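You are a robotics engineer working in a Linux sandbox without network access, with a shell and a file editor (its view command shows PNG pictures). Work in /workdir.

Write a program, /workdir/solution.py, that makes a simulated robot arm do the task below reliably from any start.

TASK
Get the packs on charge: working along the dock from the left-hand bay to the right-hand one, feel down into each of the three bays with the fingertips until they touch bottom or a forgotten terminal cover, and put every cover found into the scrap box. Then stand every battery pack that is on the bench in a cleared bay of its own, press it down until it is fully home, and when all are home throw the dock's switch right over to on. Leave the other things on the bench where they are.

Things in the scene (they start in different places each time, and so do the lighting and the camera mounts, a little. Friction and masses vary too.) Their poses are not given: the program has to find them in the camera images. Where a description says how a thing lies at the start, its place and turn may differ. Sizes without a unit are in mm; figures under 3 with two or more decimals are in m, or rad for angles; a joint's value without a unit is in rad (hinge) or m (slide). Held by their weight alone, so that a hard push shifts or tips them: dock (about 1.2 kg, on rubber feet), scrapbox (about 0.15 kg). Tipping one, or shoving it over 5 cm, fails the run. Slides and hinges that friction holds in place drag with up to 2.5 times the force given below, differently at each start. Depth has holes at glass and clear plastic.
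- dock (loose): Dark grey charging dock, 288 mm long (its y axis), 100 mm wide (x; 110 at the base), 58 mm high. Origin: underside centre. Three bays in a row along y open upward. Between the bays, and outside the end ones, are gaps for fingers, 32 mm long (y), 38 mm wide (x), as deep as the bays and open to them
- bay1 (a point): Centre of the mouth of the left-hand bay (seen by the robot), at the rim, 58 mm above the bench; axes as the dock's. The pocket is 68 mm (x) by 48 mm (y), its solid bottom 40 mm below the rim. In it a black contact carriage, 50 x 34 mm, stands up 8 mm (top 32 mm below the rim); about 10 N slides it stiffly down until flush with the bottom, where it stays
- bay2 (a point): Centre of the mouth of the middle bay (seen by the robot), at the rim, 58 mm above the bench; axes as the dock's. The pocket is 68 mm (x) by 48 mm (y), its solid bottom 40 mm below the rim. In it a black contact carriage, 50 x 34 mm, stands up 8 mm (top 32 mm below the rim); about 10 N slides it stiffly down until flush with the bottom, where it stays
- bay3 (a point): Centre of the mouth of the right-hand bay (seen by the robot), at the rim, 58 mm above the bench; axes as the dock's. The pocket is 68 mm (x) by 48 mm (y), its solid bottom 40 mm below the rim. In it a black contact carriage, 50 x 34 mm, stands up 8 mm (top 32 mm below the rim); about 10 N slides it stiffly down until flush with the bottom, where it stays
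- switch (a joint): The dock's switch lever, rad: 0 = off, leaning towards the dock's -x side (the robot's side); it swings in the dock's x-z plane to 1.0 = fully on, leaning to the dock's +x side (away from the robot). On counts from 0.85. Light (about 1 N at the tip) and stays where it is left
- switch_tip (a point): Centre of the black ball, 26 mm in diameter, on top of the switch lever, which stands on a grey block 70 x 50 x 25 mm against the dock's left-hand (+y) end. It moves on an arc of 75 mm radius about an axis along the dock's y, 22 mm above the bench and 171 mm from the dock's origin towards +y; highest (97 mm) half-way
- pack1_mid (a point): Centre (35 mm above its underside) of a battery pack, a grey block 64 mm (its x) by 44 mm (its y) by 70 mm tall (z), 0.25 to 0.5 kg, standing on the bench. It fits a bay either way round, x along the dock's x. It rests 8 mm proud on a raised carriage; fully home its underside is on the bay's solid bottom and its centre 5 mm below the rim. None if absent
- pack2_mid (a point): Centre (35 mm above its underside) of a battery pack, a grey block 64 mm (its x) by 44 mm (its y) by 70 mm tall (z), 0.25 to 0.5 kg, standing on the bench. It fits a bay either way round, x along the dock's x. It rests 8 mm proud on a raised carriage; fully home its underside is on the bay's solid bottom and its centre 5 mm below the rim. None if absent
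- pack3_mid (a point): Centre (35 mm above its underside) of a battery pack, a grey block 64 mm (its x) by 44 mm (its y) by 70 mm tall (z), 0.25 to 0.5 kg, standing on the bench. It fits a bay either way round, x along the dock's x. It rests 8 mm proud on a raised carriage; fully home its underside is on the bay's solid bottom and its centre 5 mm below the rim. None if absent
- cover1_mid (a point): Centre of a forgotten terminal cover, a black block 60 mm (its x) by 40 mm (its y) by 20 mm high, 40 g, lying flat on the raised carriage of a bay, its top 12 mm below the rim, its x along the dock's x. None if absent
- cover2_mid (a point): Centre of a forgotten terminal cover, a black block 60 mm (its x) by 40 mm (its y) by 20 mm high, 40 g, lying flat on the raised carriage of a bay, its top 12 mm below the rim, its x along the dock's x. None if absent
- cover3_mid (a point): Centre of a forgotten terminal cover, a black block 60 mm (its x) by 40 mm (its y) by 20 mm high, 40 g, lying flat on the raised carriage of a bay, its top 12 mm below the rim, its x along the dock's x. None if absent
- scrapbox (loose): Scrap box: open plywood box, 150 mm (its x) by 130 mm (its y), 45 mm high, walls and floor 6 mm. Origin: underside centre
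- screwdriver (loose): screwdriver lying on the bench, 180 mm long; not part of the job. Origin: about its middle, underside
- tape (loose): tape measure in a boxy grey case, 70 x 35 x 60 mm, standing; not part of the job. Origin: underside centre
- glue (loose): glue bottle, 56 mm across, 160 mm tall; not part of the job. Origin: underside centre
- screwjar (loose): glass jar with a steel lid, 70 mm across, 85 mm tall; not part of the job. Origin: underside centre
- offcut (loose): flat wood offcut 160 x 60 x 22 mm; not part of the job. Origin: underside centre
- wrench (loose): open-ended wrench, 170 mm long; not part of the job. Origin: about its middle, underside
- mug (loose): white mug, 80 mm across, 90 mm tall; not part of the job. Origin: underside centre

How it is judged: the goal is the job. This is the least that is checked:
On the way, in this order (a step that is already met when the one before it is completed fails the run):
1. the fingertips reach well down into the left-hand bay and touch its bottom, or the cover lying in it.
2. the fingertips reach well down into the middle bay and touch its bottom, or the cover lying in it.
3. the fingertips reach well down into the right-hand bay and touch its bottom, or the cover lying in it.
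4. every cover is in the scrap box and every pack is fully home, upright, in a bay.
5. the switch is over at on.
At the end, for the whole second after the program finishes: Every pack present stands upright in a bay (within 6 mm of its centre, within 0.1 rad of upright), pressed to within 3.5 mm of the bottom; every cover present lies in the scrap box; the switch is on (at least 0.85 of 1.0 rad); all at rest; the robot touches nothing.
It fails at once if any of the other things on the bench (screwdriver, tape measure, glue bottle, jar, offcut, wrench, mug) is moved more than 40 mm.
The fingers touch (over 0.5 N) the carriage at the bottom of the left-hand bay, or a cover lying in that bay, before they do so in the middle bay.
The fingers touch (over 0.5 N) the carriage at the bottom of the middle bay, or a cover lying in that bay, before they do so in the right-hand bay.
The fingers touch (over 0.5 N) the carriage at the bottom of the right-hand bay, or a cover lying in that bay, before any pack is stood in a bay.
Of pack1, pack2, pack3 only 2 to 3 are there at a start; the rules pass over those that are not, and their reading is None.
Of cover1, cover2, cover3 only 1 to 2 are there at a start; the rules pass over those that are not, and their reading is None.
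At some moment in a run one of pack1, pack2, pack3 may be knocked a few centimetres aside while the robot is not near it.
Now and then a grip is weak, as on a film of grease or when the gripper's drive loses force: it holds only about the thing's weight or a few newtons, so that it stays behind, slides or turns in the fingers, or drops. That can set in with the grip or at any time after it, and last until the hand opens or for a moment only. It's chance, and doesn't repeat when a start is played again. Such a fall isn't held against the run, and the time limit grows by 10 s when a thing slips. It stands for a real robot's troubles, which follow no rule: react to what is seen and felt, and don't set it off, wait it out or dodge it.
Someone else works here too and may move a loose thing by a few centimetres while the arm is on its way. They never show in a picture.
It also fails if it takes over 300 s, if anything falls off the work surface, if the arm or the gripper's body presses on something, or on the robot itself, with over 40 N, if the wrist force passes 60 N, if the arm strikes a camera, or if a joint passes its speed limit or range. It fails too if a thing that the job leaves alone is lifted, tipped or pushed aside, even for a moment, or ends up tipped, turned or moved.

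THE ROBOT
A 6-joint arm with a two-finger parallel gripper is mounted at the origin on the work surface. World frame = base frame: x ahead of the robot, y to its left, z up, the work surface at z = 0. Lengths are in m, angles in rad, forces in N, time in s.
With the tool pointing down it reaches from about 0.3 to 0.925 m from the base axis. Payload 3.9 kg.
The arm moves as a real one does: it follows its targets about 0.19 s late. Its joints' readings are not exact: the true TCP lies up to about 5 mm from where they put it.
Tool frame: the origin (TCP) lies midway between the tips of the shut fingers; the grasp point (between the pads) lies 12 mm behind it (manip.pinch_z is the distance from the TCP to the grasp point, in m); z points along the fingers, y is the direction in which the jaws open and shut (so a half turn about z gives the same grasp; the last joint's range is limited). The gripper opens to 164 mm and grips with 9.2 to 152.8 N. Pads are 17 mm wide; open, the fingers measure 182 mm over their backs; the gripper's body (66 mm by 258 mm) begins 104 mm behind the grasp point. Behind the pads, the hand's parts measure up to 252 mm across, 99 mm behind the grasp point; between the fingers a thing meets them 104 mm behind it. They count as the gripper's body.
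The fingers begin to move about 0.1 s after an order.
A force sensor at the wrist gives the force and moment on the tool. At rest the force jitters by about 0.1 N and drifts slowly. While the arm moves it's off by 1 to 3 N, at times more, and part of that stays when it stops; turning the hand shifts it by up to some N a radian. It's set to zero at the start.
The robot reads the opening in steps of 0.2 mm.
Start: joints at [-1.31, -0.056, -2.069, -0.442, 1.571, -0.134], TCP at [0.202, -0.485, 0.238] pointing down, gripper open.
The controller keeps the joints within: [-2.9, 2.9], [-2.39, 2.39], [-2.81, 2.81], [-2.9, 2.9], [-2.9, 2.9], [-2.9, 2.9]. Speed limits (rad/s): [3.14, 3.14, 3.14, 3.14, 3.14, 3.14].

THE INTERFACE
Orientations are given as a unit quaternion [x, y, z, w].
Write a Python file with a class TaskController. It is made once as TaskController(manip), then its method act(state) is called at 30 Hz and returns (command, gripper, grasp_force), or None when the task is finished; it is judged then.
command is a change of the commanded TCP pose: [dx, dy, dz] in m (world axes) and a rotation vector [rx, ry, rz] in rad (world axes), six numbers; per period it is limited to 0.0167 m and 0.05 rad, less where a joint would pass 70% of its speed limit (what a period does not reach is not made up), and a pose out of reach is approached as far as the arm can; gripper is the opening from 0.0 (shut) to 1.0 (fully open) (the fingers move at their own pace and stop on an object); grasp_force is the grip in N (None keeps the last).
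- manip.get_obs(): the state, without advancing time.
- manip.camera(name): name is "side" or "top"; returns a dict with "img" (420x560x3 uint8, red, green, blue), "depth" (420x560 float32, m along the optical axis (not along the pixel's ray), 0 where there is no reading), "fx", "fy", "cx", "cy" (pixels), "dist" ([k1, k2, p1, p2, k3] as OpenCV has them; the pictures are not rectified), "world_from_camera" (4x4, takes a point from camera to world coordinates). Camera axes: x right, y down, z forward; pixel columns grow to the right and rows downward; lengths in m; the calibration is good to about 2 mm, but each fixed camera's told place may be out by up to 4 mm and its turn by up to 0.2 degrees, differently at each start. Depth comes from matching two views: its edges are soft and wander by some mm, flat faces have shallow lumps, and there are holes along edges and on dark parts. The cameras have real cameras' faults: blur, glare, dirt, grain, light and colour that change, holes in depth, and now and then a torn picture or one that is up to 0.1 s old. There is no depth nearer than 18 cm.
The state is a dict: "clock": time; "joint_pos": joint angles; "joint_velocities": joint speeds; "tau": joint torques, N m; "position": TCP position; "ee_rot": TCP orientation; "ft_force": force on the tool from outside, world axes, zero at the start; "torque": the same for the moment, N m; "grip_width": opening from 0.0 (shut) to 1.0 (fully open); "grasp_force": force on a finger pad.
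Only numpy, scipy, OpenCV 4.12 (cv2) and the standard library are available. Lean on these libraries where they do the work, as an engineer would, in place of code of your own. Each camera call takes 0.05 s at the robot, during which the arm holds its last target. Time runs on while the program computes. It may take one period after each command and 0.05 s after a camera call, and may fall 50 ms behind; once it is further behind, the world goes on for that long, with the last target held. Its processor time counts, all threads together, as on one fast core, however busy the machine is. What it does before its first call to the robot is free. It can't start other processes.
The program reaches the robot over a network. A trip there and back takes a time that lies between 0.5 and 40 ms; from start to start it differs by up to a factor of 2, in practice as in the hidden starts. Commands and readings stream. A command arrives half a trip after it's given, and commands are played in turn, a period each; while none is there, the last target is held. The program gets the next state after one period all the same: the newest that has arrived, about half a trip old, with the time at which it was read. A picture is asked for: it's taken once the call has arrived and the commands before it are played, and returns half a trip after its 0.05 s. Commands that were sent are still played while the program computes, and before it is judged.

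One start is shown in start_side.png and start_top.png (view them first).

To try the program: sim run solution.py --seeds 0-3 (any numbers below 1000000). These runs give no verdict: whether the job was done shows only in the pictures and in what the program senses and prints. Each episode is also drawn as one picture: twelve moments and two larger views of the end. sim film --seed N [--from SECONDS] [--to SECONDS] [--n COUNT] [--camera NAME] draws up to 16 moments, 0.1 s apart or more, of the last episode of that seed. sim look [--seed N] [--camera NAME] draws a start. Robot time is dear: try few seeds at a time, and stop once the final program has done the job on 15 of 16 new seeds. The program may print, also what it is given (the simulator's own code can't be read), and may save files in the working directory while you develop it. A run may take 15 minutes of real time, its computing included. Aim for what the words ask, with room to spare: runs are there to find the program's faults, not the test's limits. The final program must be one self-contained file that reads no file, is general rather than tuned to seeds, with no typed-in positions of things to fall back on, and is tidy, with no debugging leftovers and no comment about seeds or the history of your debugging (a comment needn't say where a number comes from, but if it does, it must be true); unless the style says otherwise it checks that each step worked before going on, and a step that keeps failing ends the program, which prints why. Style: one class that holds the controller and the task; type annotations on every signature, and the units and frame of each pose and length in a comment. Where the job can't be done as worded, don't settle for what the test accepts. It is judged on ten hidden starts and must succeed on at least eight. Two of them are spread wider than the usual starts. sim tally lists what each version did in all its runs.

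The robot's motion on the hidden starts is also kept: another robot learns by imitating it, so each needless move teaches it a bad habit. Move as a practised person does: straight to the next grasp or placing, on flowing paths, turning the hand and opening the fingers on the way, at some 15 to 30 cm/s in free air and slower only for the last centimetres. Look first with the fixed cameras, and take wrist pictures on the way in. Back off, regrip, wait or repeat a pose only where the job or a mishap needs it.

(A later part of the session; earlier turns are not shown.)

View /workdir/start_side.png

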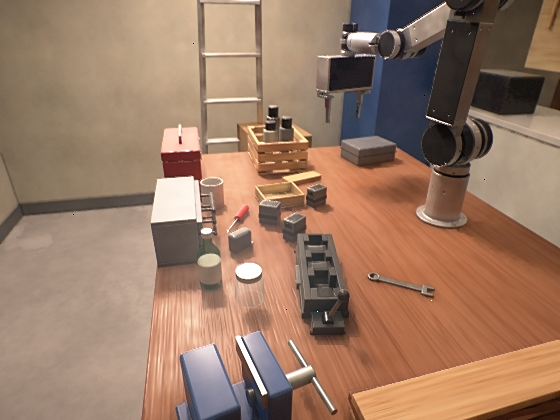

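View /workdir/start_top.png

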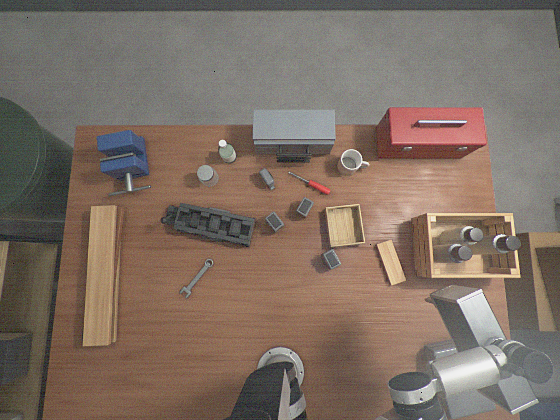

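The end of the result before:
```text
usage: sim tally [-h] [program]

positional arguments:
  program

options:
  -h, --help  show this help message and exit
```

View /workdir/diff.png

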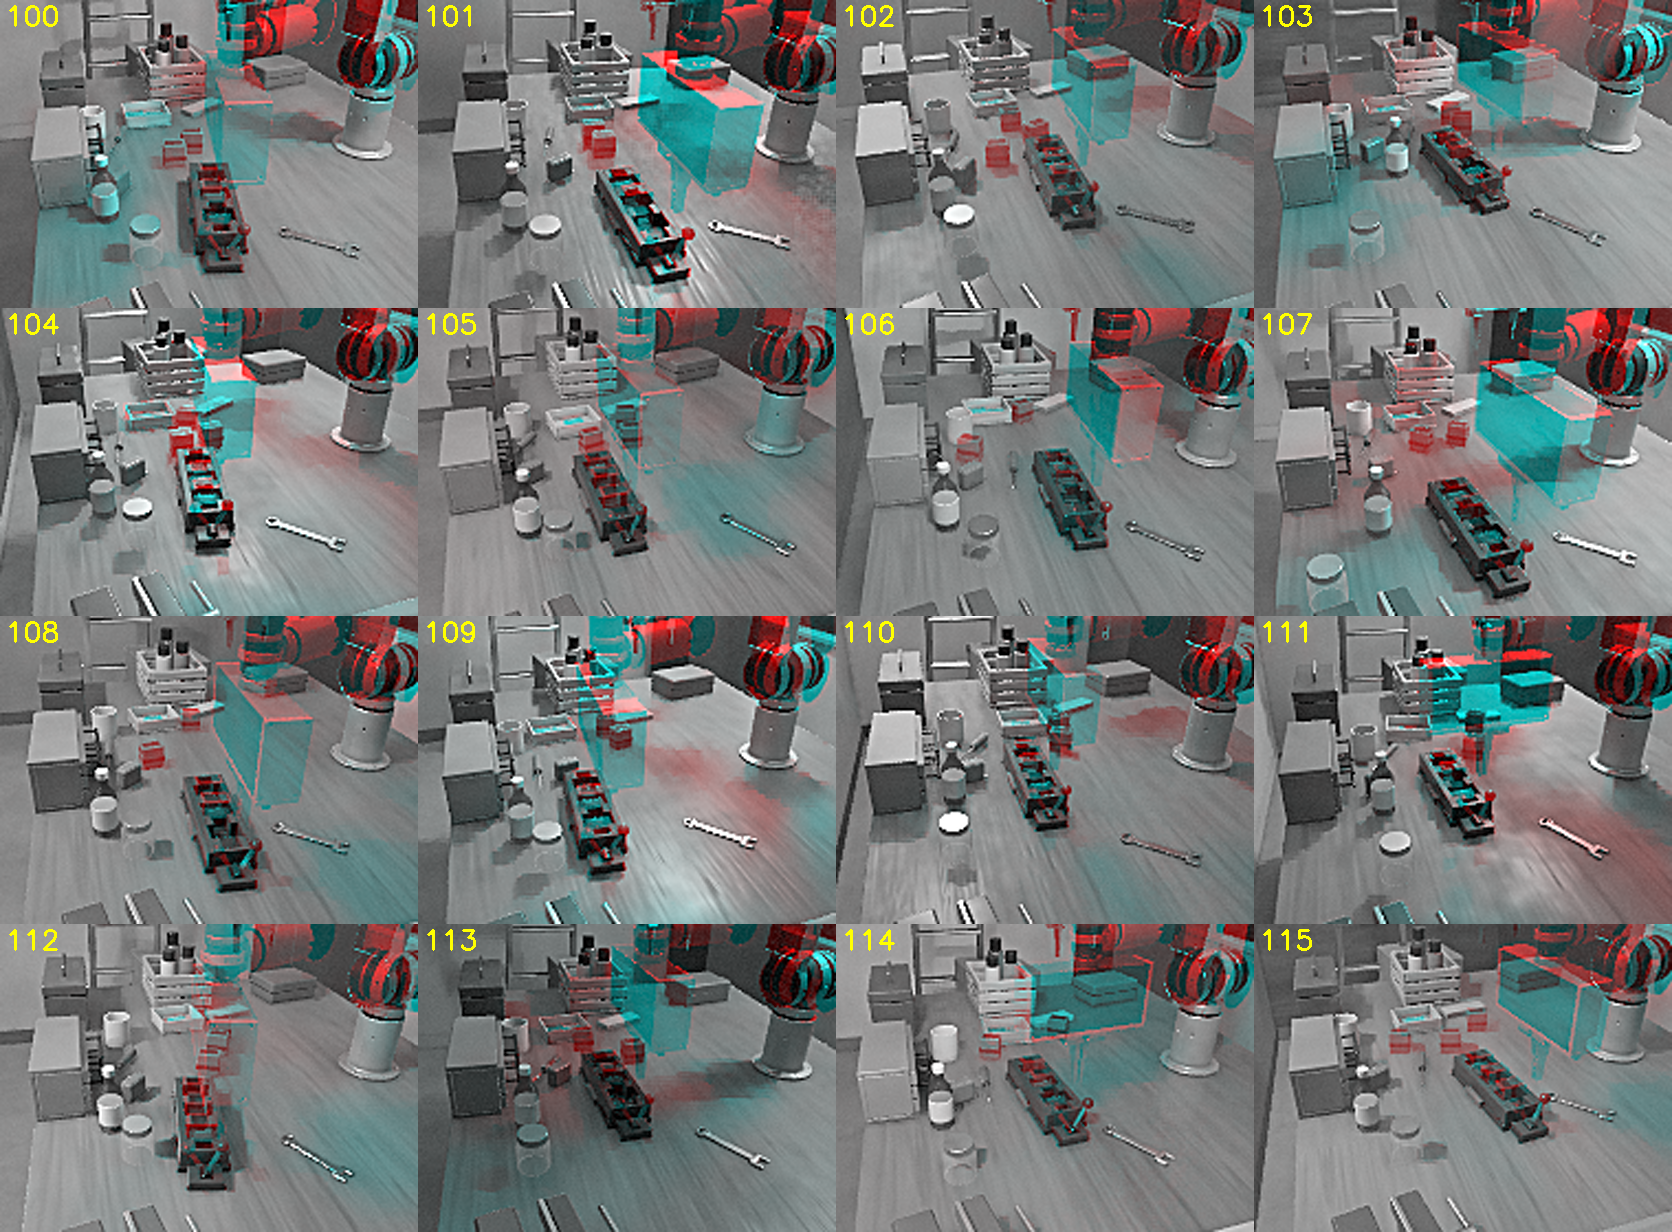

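```bash
cd /workdir; for s in $(seq 100 115); do sim look --seed $s --camera top; done; ls -t pics | head -3; ls -t | head -3
```

```text
picture: /workdir/pics/look_1.png
picture: /workdir/pics/look_2.png
picture: /workdir/pics/look_3.png
picture: /workdir/pics/look_4.png
picture: /workdir/pics/look_5.png
picture: /workdir/pics/look_6.png
picture: /workdir/pics/look_7.png
picture: /workdir/pics/look_8.png
picture: /workdir/pics/look_9.png
picture: /workdir/pics/look_10.png
picture: /workdir/pics/look_11.png
picture: /workdir/pics/look_12.png
picture: /workdir/pics/look_13.png
picture: /workdir/pics/look_14.png
picture: /workdir/pics/look_15.png
picture: /workdir/pics/look_16.png
look_16.png
look_15.png
look_14.png
pics
diff.png
end3.png
```

```bash
cd /workdir; python -c "
import cv2,glob,numpy as np
rows=[]
for s in range(100,116):
    im=cv2.imread(glob.glob(f'pics/film_*_{s}.png')[0])
    a=cv2.imread(f'pics/look_{s-99}.png'); print(a.shape,end='')
    a=cv2.resize(a,(600,450),interpolation=cv2.INTER_AREA); b=im[675:1125,0:600]
    g=lambda x:cv2.cvtColor(x,cv2.COLOR_BGR2GRAY)
    r=np.dstack([g(a),g(a),g(b)])[130:360,150:470]
    r=cv2.resize(r,None,fx=1.4,fy=1.4,interpolation=cv2.INTER_CUBIC)
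    cv2.putText(r,str(s),(5,25),0,0.9,(0,255,255),2); rows.append(r)
cv2.imwrite('diff.png',np.vstack([np.hstack(rows[i:i+4]) for i in range(0,16,4)]))
"
```

View /workdir/diff.png

```text
(420, 560, 3)(420, 560, 3)(420, 560, 3)(420, 560, 3)(420, 560, 3)(420, 560, 3)(420, 560, 3)(420, 560, 3)(420, 560, 3)(420, 560, 3)(420, 560, 3)(420, 560, 3)(420, 560, 3)(420, 560, 3)(420, 560, 3)(420, 560, 3)
```

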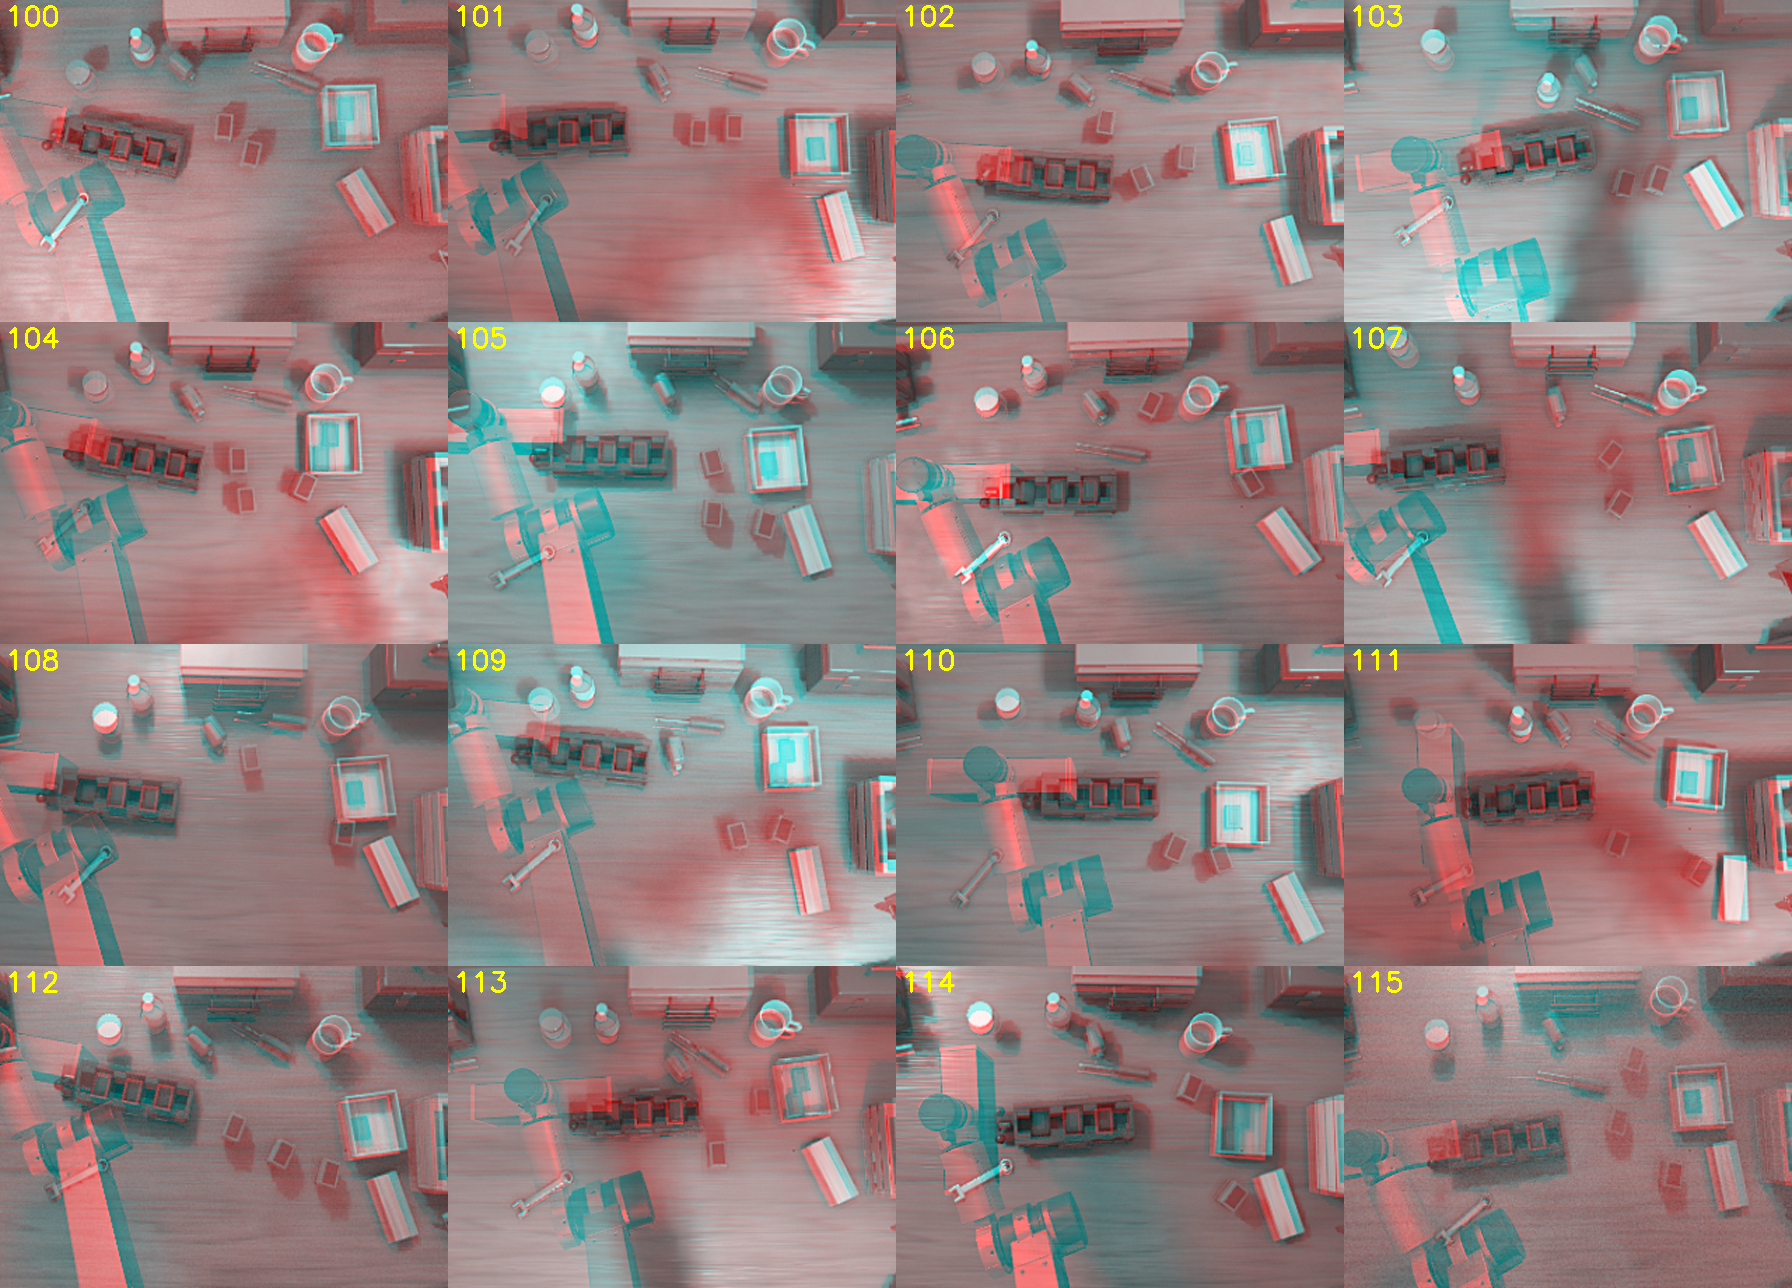

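```bash
cd /workdir; sim film --seed 111 --from 13.3 --to 14.4 --n 6 --camera top
```

```text
picture: /workdir/pics/part_5_111.png
```

View /workdir/pics/part_5_111.png

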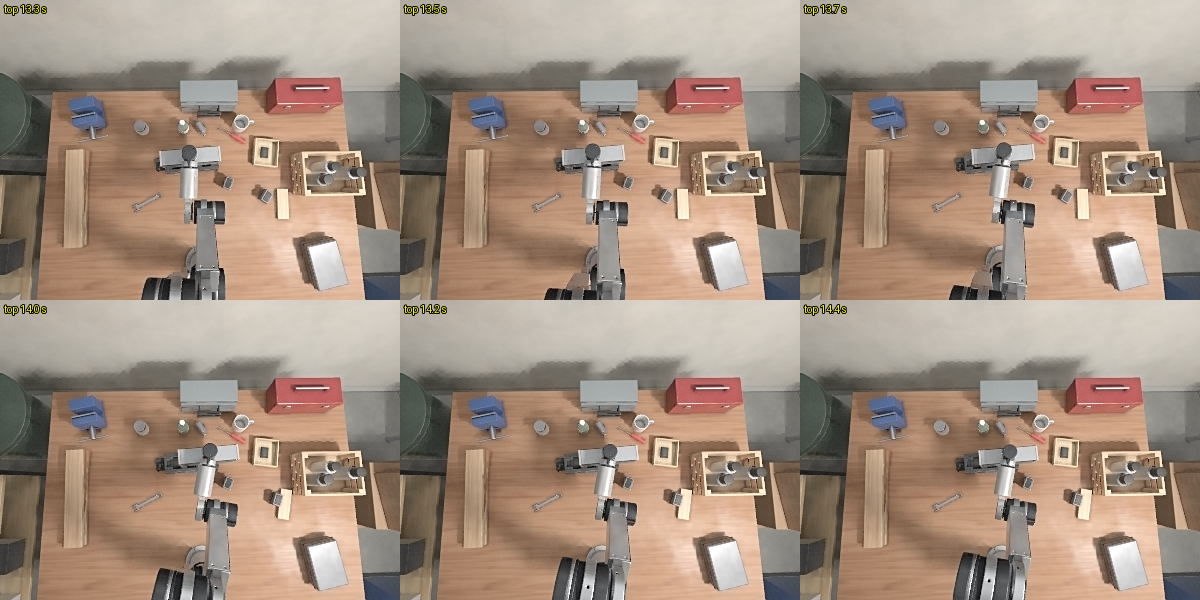

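```bash
cd /workdir; sim film --seed 111 --from 14.4 --n 2 --camera top > f.txt; for s in $(seq 100 115); do sim film --seed $s --n 2 --camera top; done >> f.txt; python -c "
import cv2,numpy as np
fs=[l.split()[-1] for l in open('f.txt') if 'picture' in l]
rows=[]
for f in fs:
    im=cv2.imread(f); h=im.shape[0]; w=h*4//3
    a=cv2.resize(im[:,:w],(600,450),interpolation=cv2.INTER_CUBIC); b=cv2.resize(im[:,w:2*w],(600,450),interpolation=cv2.INTER_CUBIC)
    g=lambda x:cv2.cvtColor(x,cv2.COLOR_BGR2GRAY)
    r=np.dstack([g(a),g(a),g(b)])[130:350,170:470]
    r=cv2.resize(r,None,fx=1.5,fy=1.5,interpolation=cv2.INTER_CUBIC)
    cv2.putText(r,f.split('part_')[1],(5,25),0,0.8,(0,255,255),2); rows.append(r)
print(im.shape)
rows=rows[1:]+rows[:1]+[rows[0]*0]*3
cv2.imwrite('diff.png',np.vstack([np.hstack(rows[i:i+4]) for i in range(0,20,4)]))
"
```

View /workdir/diff.png

```text
(450, 1200, 3)
```

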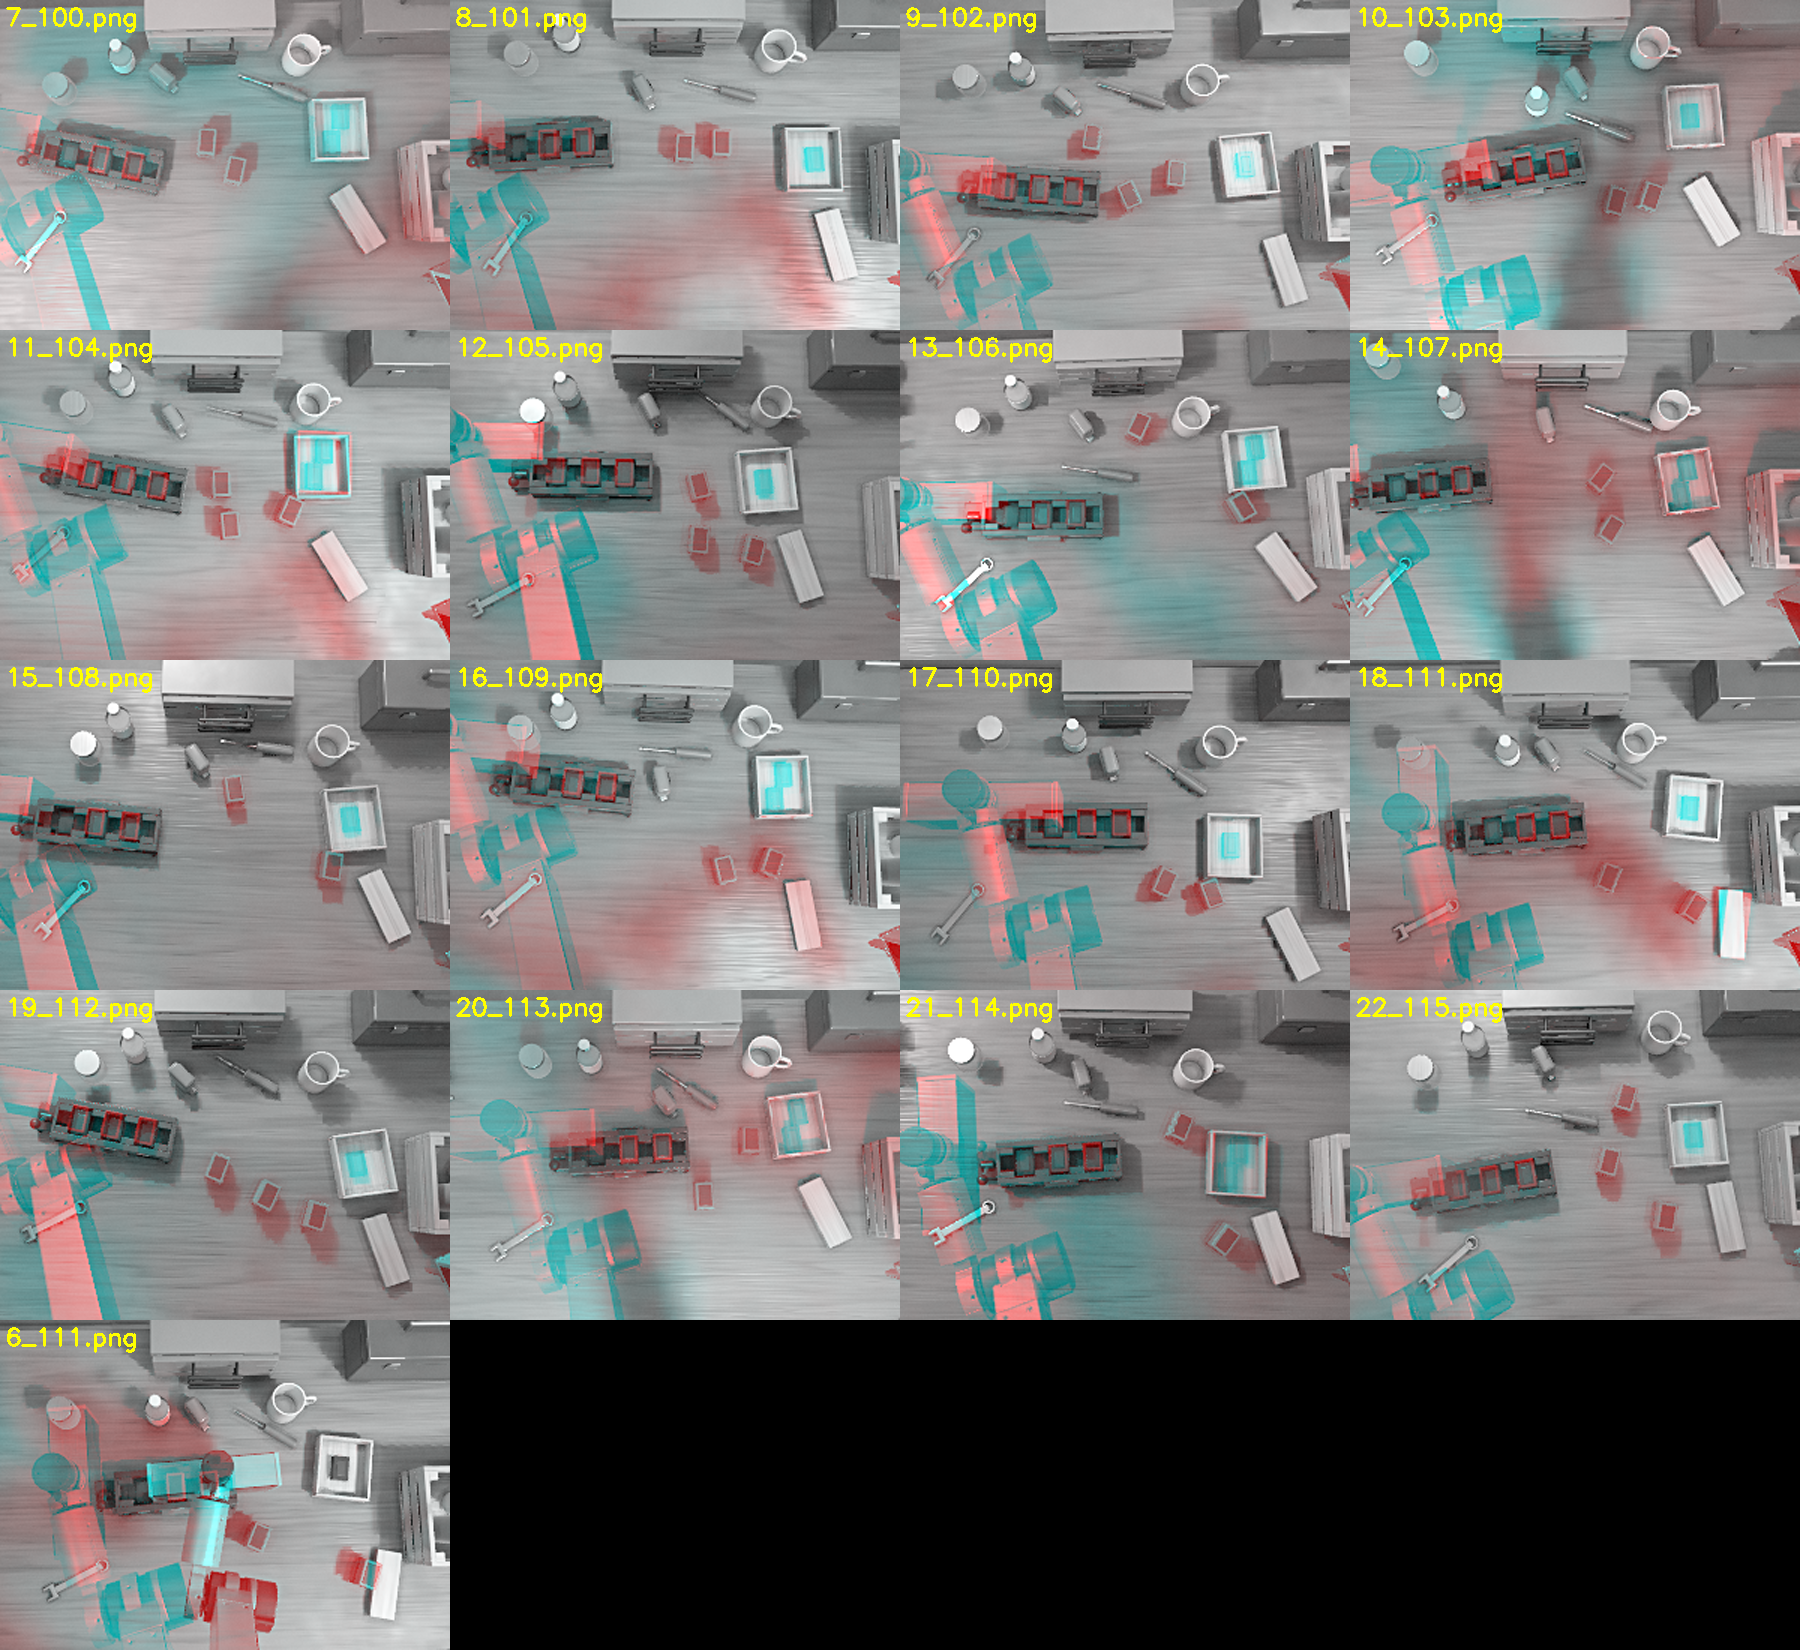

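```bash
cd /workdir; for s in 104 107 114; do sim film --seed $s --from 7 --to 22 --n 16 --camera side; done > f.txt; cat f.txt; python -c "
import cv2,numpy as np
fs=[l.split()[-1] for l in open('f.txt') if 'picture' in l]
print([cv2.imread(f).shape for f in fs])"
```

```text
picture: /workdir/pics/part_23_104.png
picture: /workdir/pics/part_24_107.png
picture: /workdir/pics/part_25_114.png
[(900, 1200, 3), (900, 1200, 3), (900, 1200, 3)]
```

```bash
cd /workdir; cat > bx.py <<'EOF'
import subprocess,cv2,numpy as np
out=[]
for s,(cx,cy) in ((104,(385,218)),(107,(395,228)),(114,(395,245))):
    fr=[]
    for t in range(6,34,4):
        f=subprocess.run(f'sim film --seed {s} --from {t} --to {t+2} --n 2 --camera top',shell=True,capture_output=True,text=True).stdout.split()[-1]
        im=cv2.imread(f)
        for k in (0,1): fr.append((t+2*k,im[cy-45:cy+45,600*k+cx-45:600*k+cx+45]))
    g=lambda x:cv2.cvtColor(x,cv2.COLOR_BGR2GRAY)
    row=[]
    for t,b in fr:
        r=cv2.resize(np.dstack([g(fr[0][1])]*2+[g(b)]),None,fx=2.7,fy=2.7,interpolation=cv2.INTER_CUBIC)
        cv2.putText(r,f'{s} {t}s',(5,20),0,0.6,(0,255,255),2); row.append(r)
    out+= [np.hstack(row[:7]),np.hstack(row[7:])]
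cv2.imwrite('diff.png',np.vstack(out))
EOF
python bx.py
```

View /workdir/diff.png

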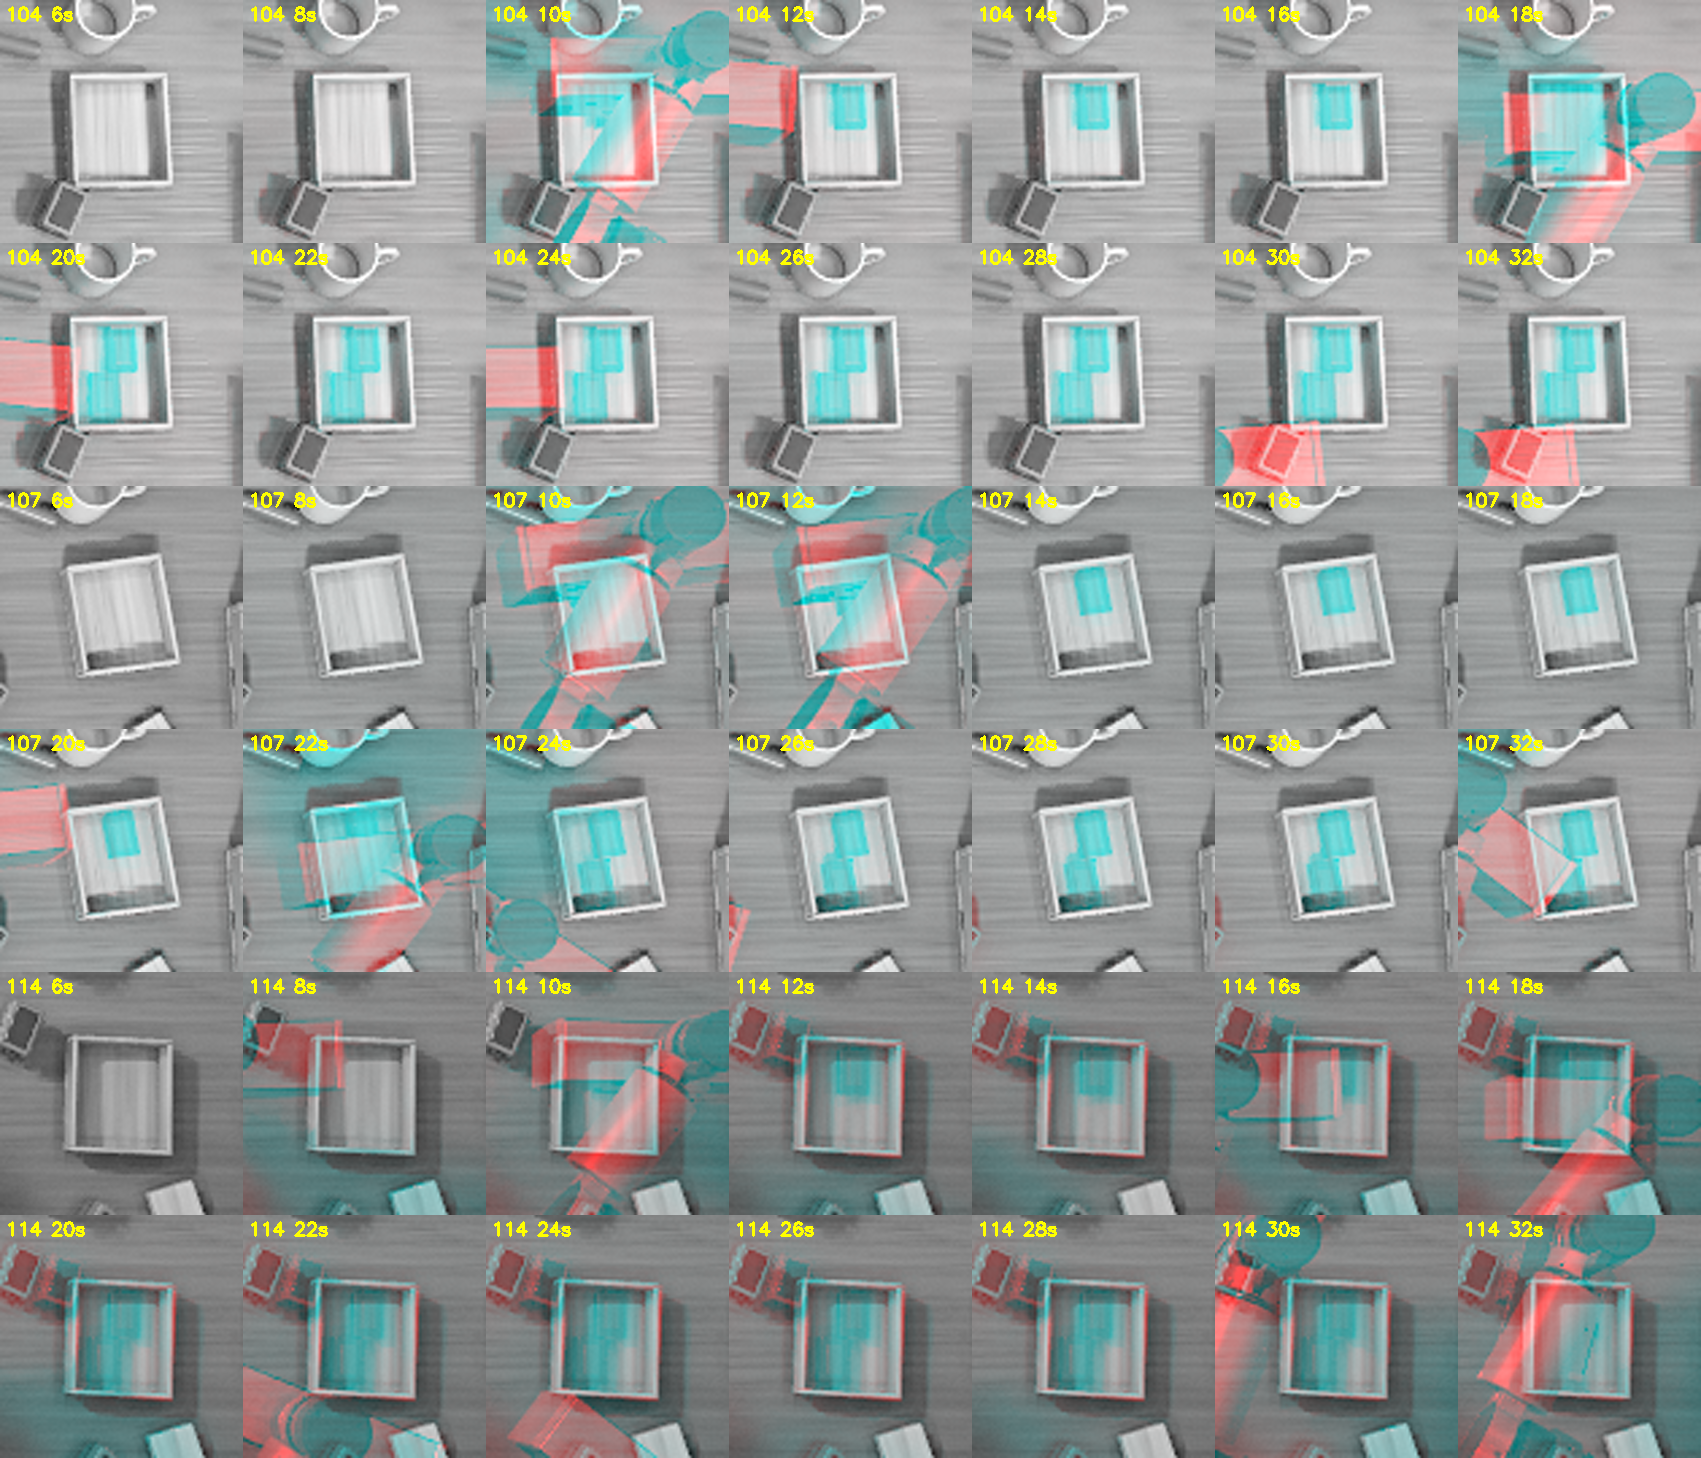

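```bash
cd /workdir; python - <<'EOF'
import subprocess,cv2,numpy as np
row=[]
for a,b in ((31.9,33),(33,51)):
    f=subprocess.run(f'sim film --seed 104 --from {a} --to {b} --n 2 --camera top',shell=True,capture_output=True,text=True).stdout.split()[-1]
    im=cv2.cvtColor(cv2.imread(f),cv2.COLOR_BGR2GRAY); x,y=im[165:285,320:440],im[165:285,920:1040]
    r=cv2.resize(np.dstack([x,x,y]),None,fx=4,fy=4,interpolation=cv2.INTER_CUBIC); cv2.putText(r,f'{a}-{b}',(5,20),0,0.7,(0,255,255),2); row.append(r)
cv2.imwrite('diff.png',np.hstack(row))
EOF
grep -niE "seed|debug|open\(|pickle" solution.py; grep -n "print(" solution.py
```

View /workdir/diff.png

```text
104:            print(f"Giving up: {error}")
128:        print("Done: covers scrapped, packs home, switch on.")
```

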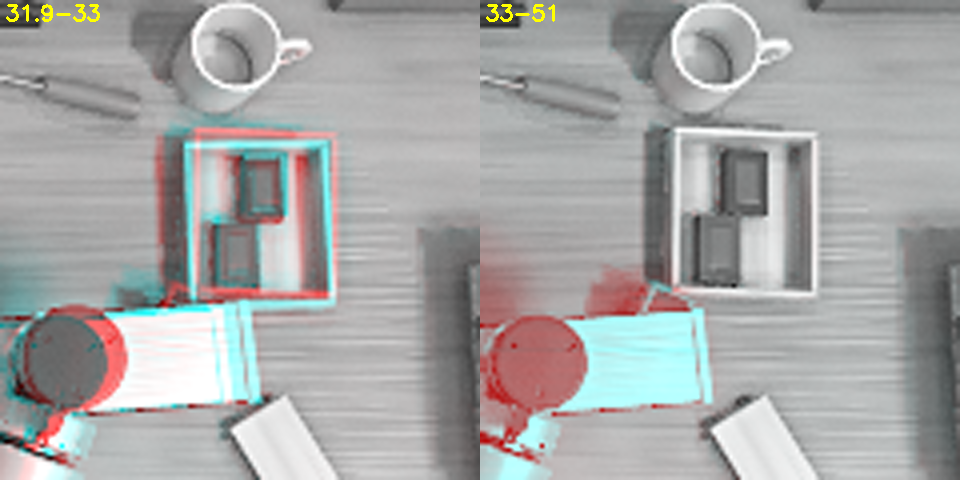

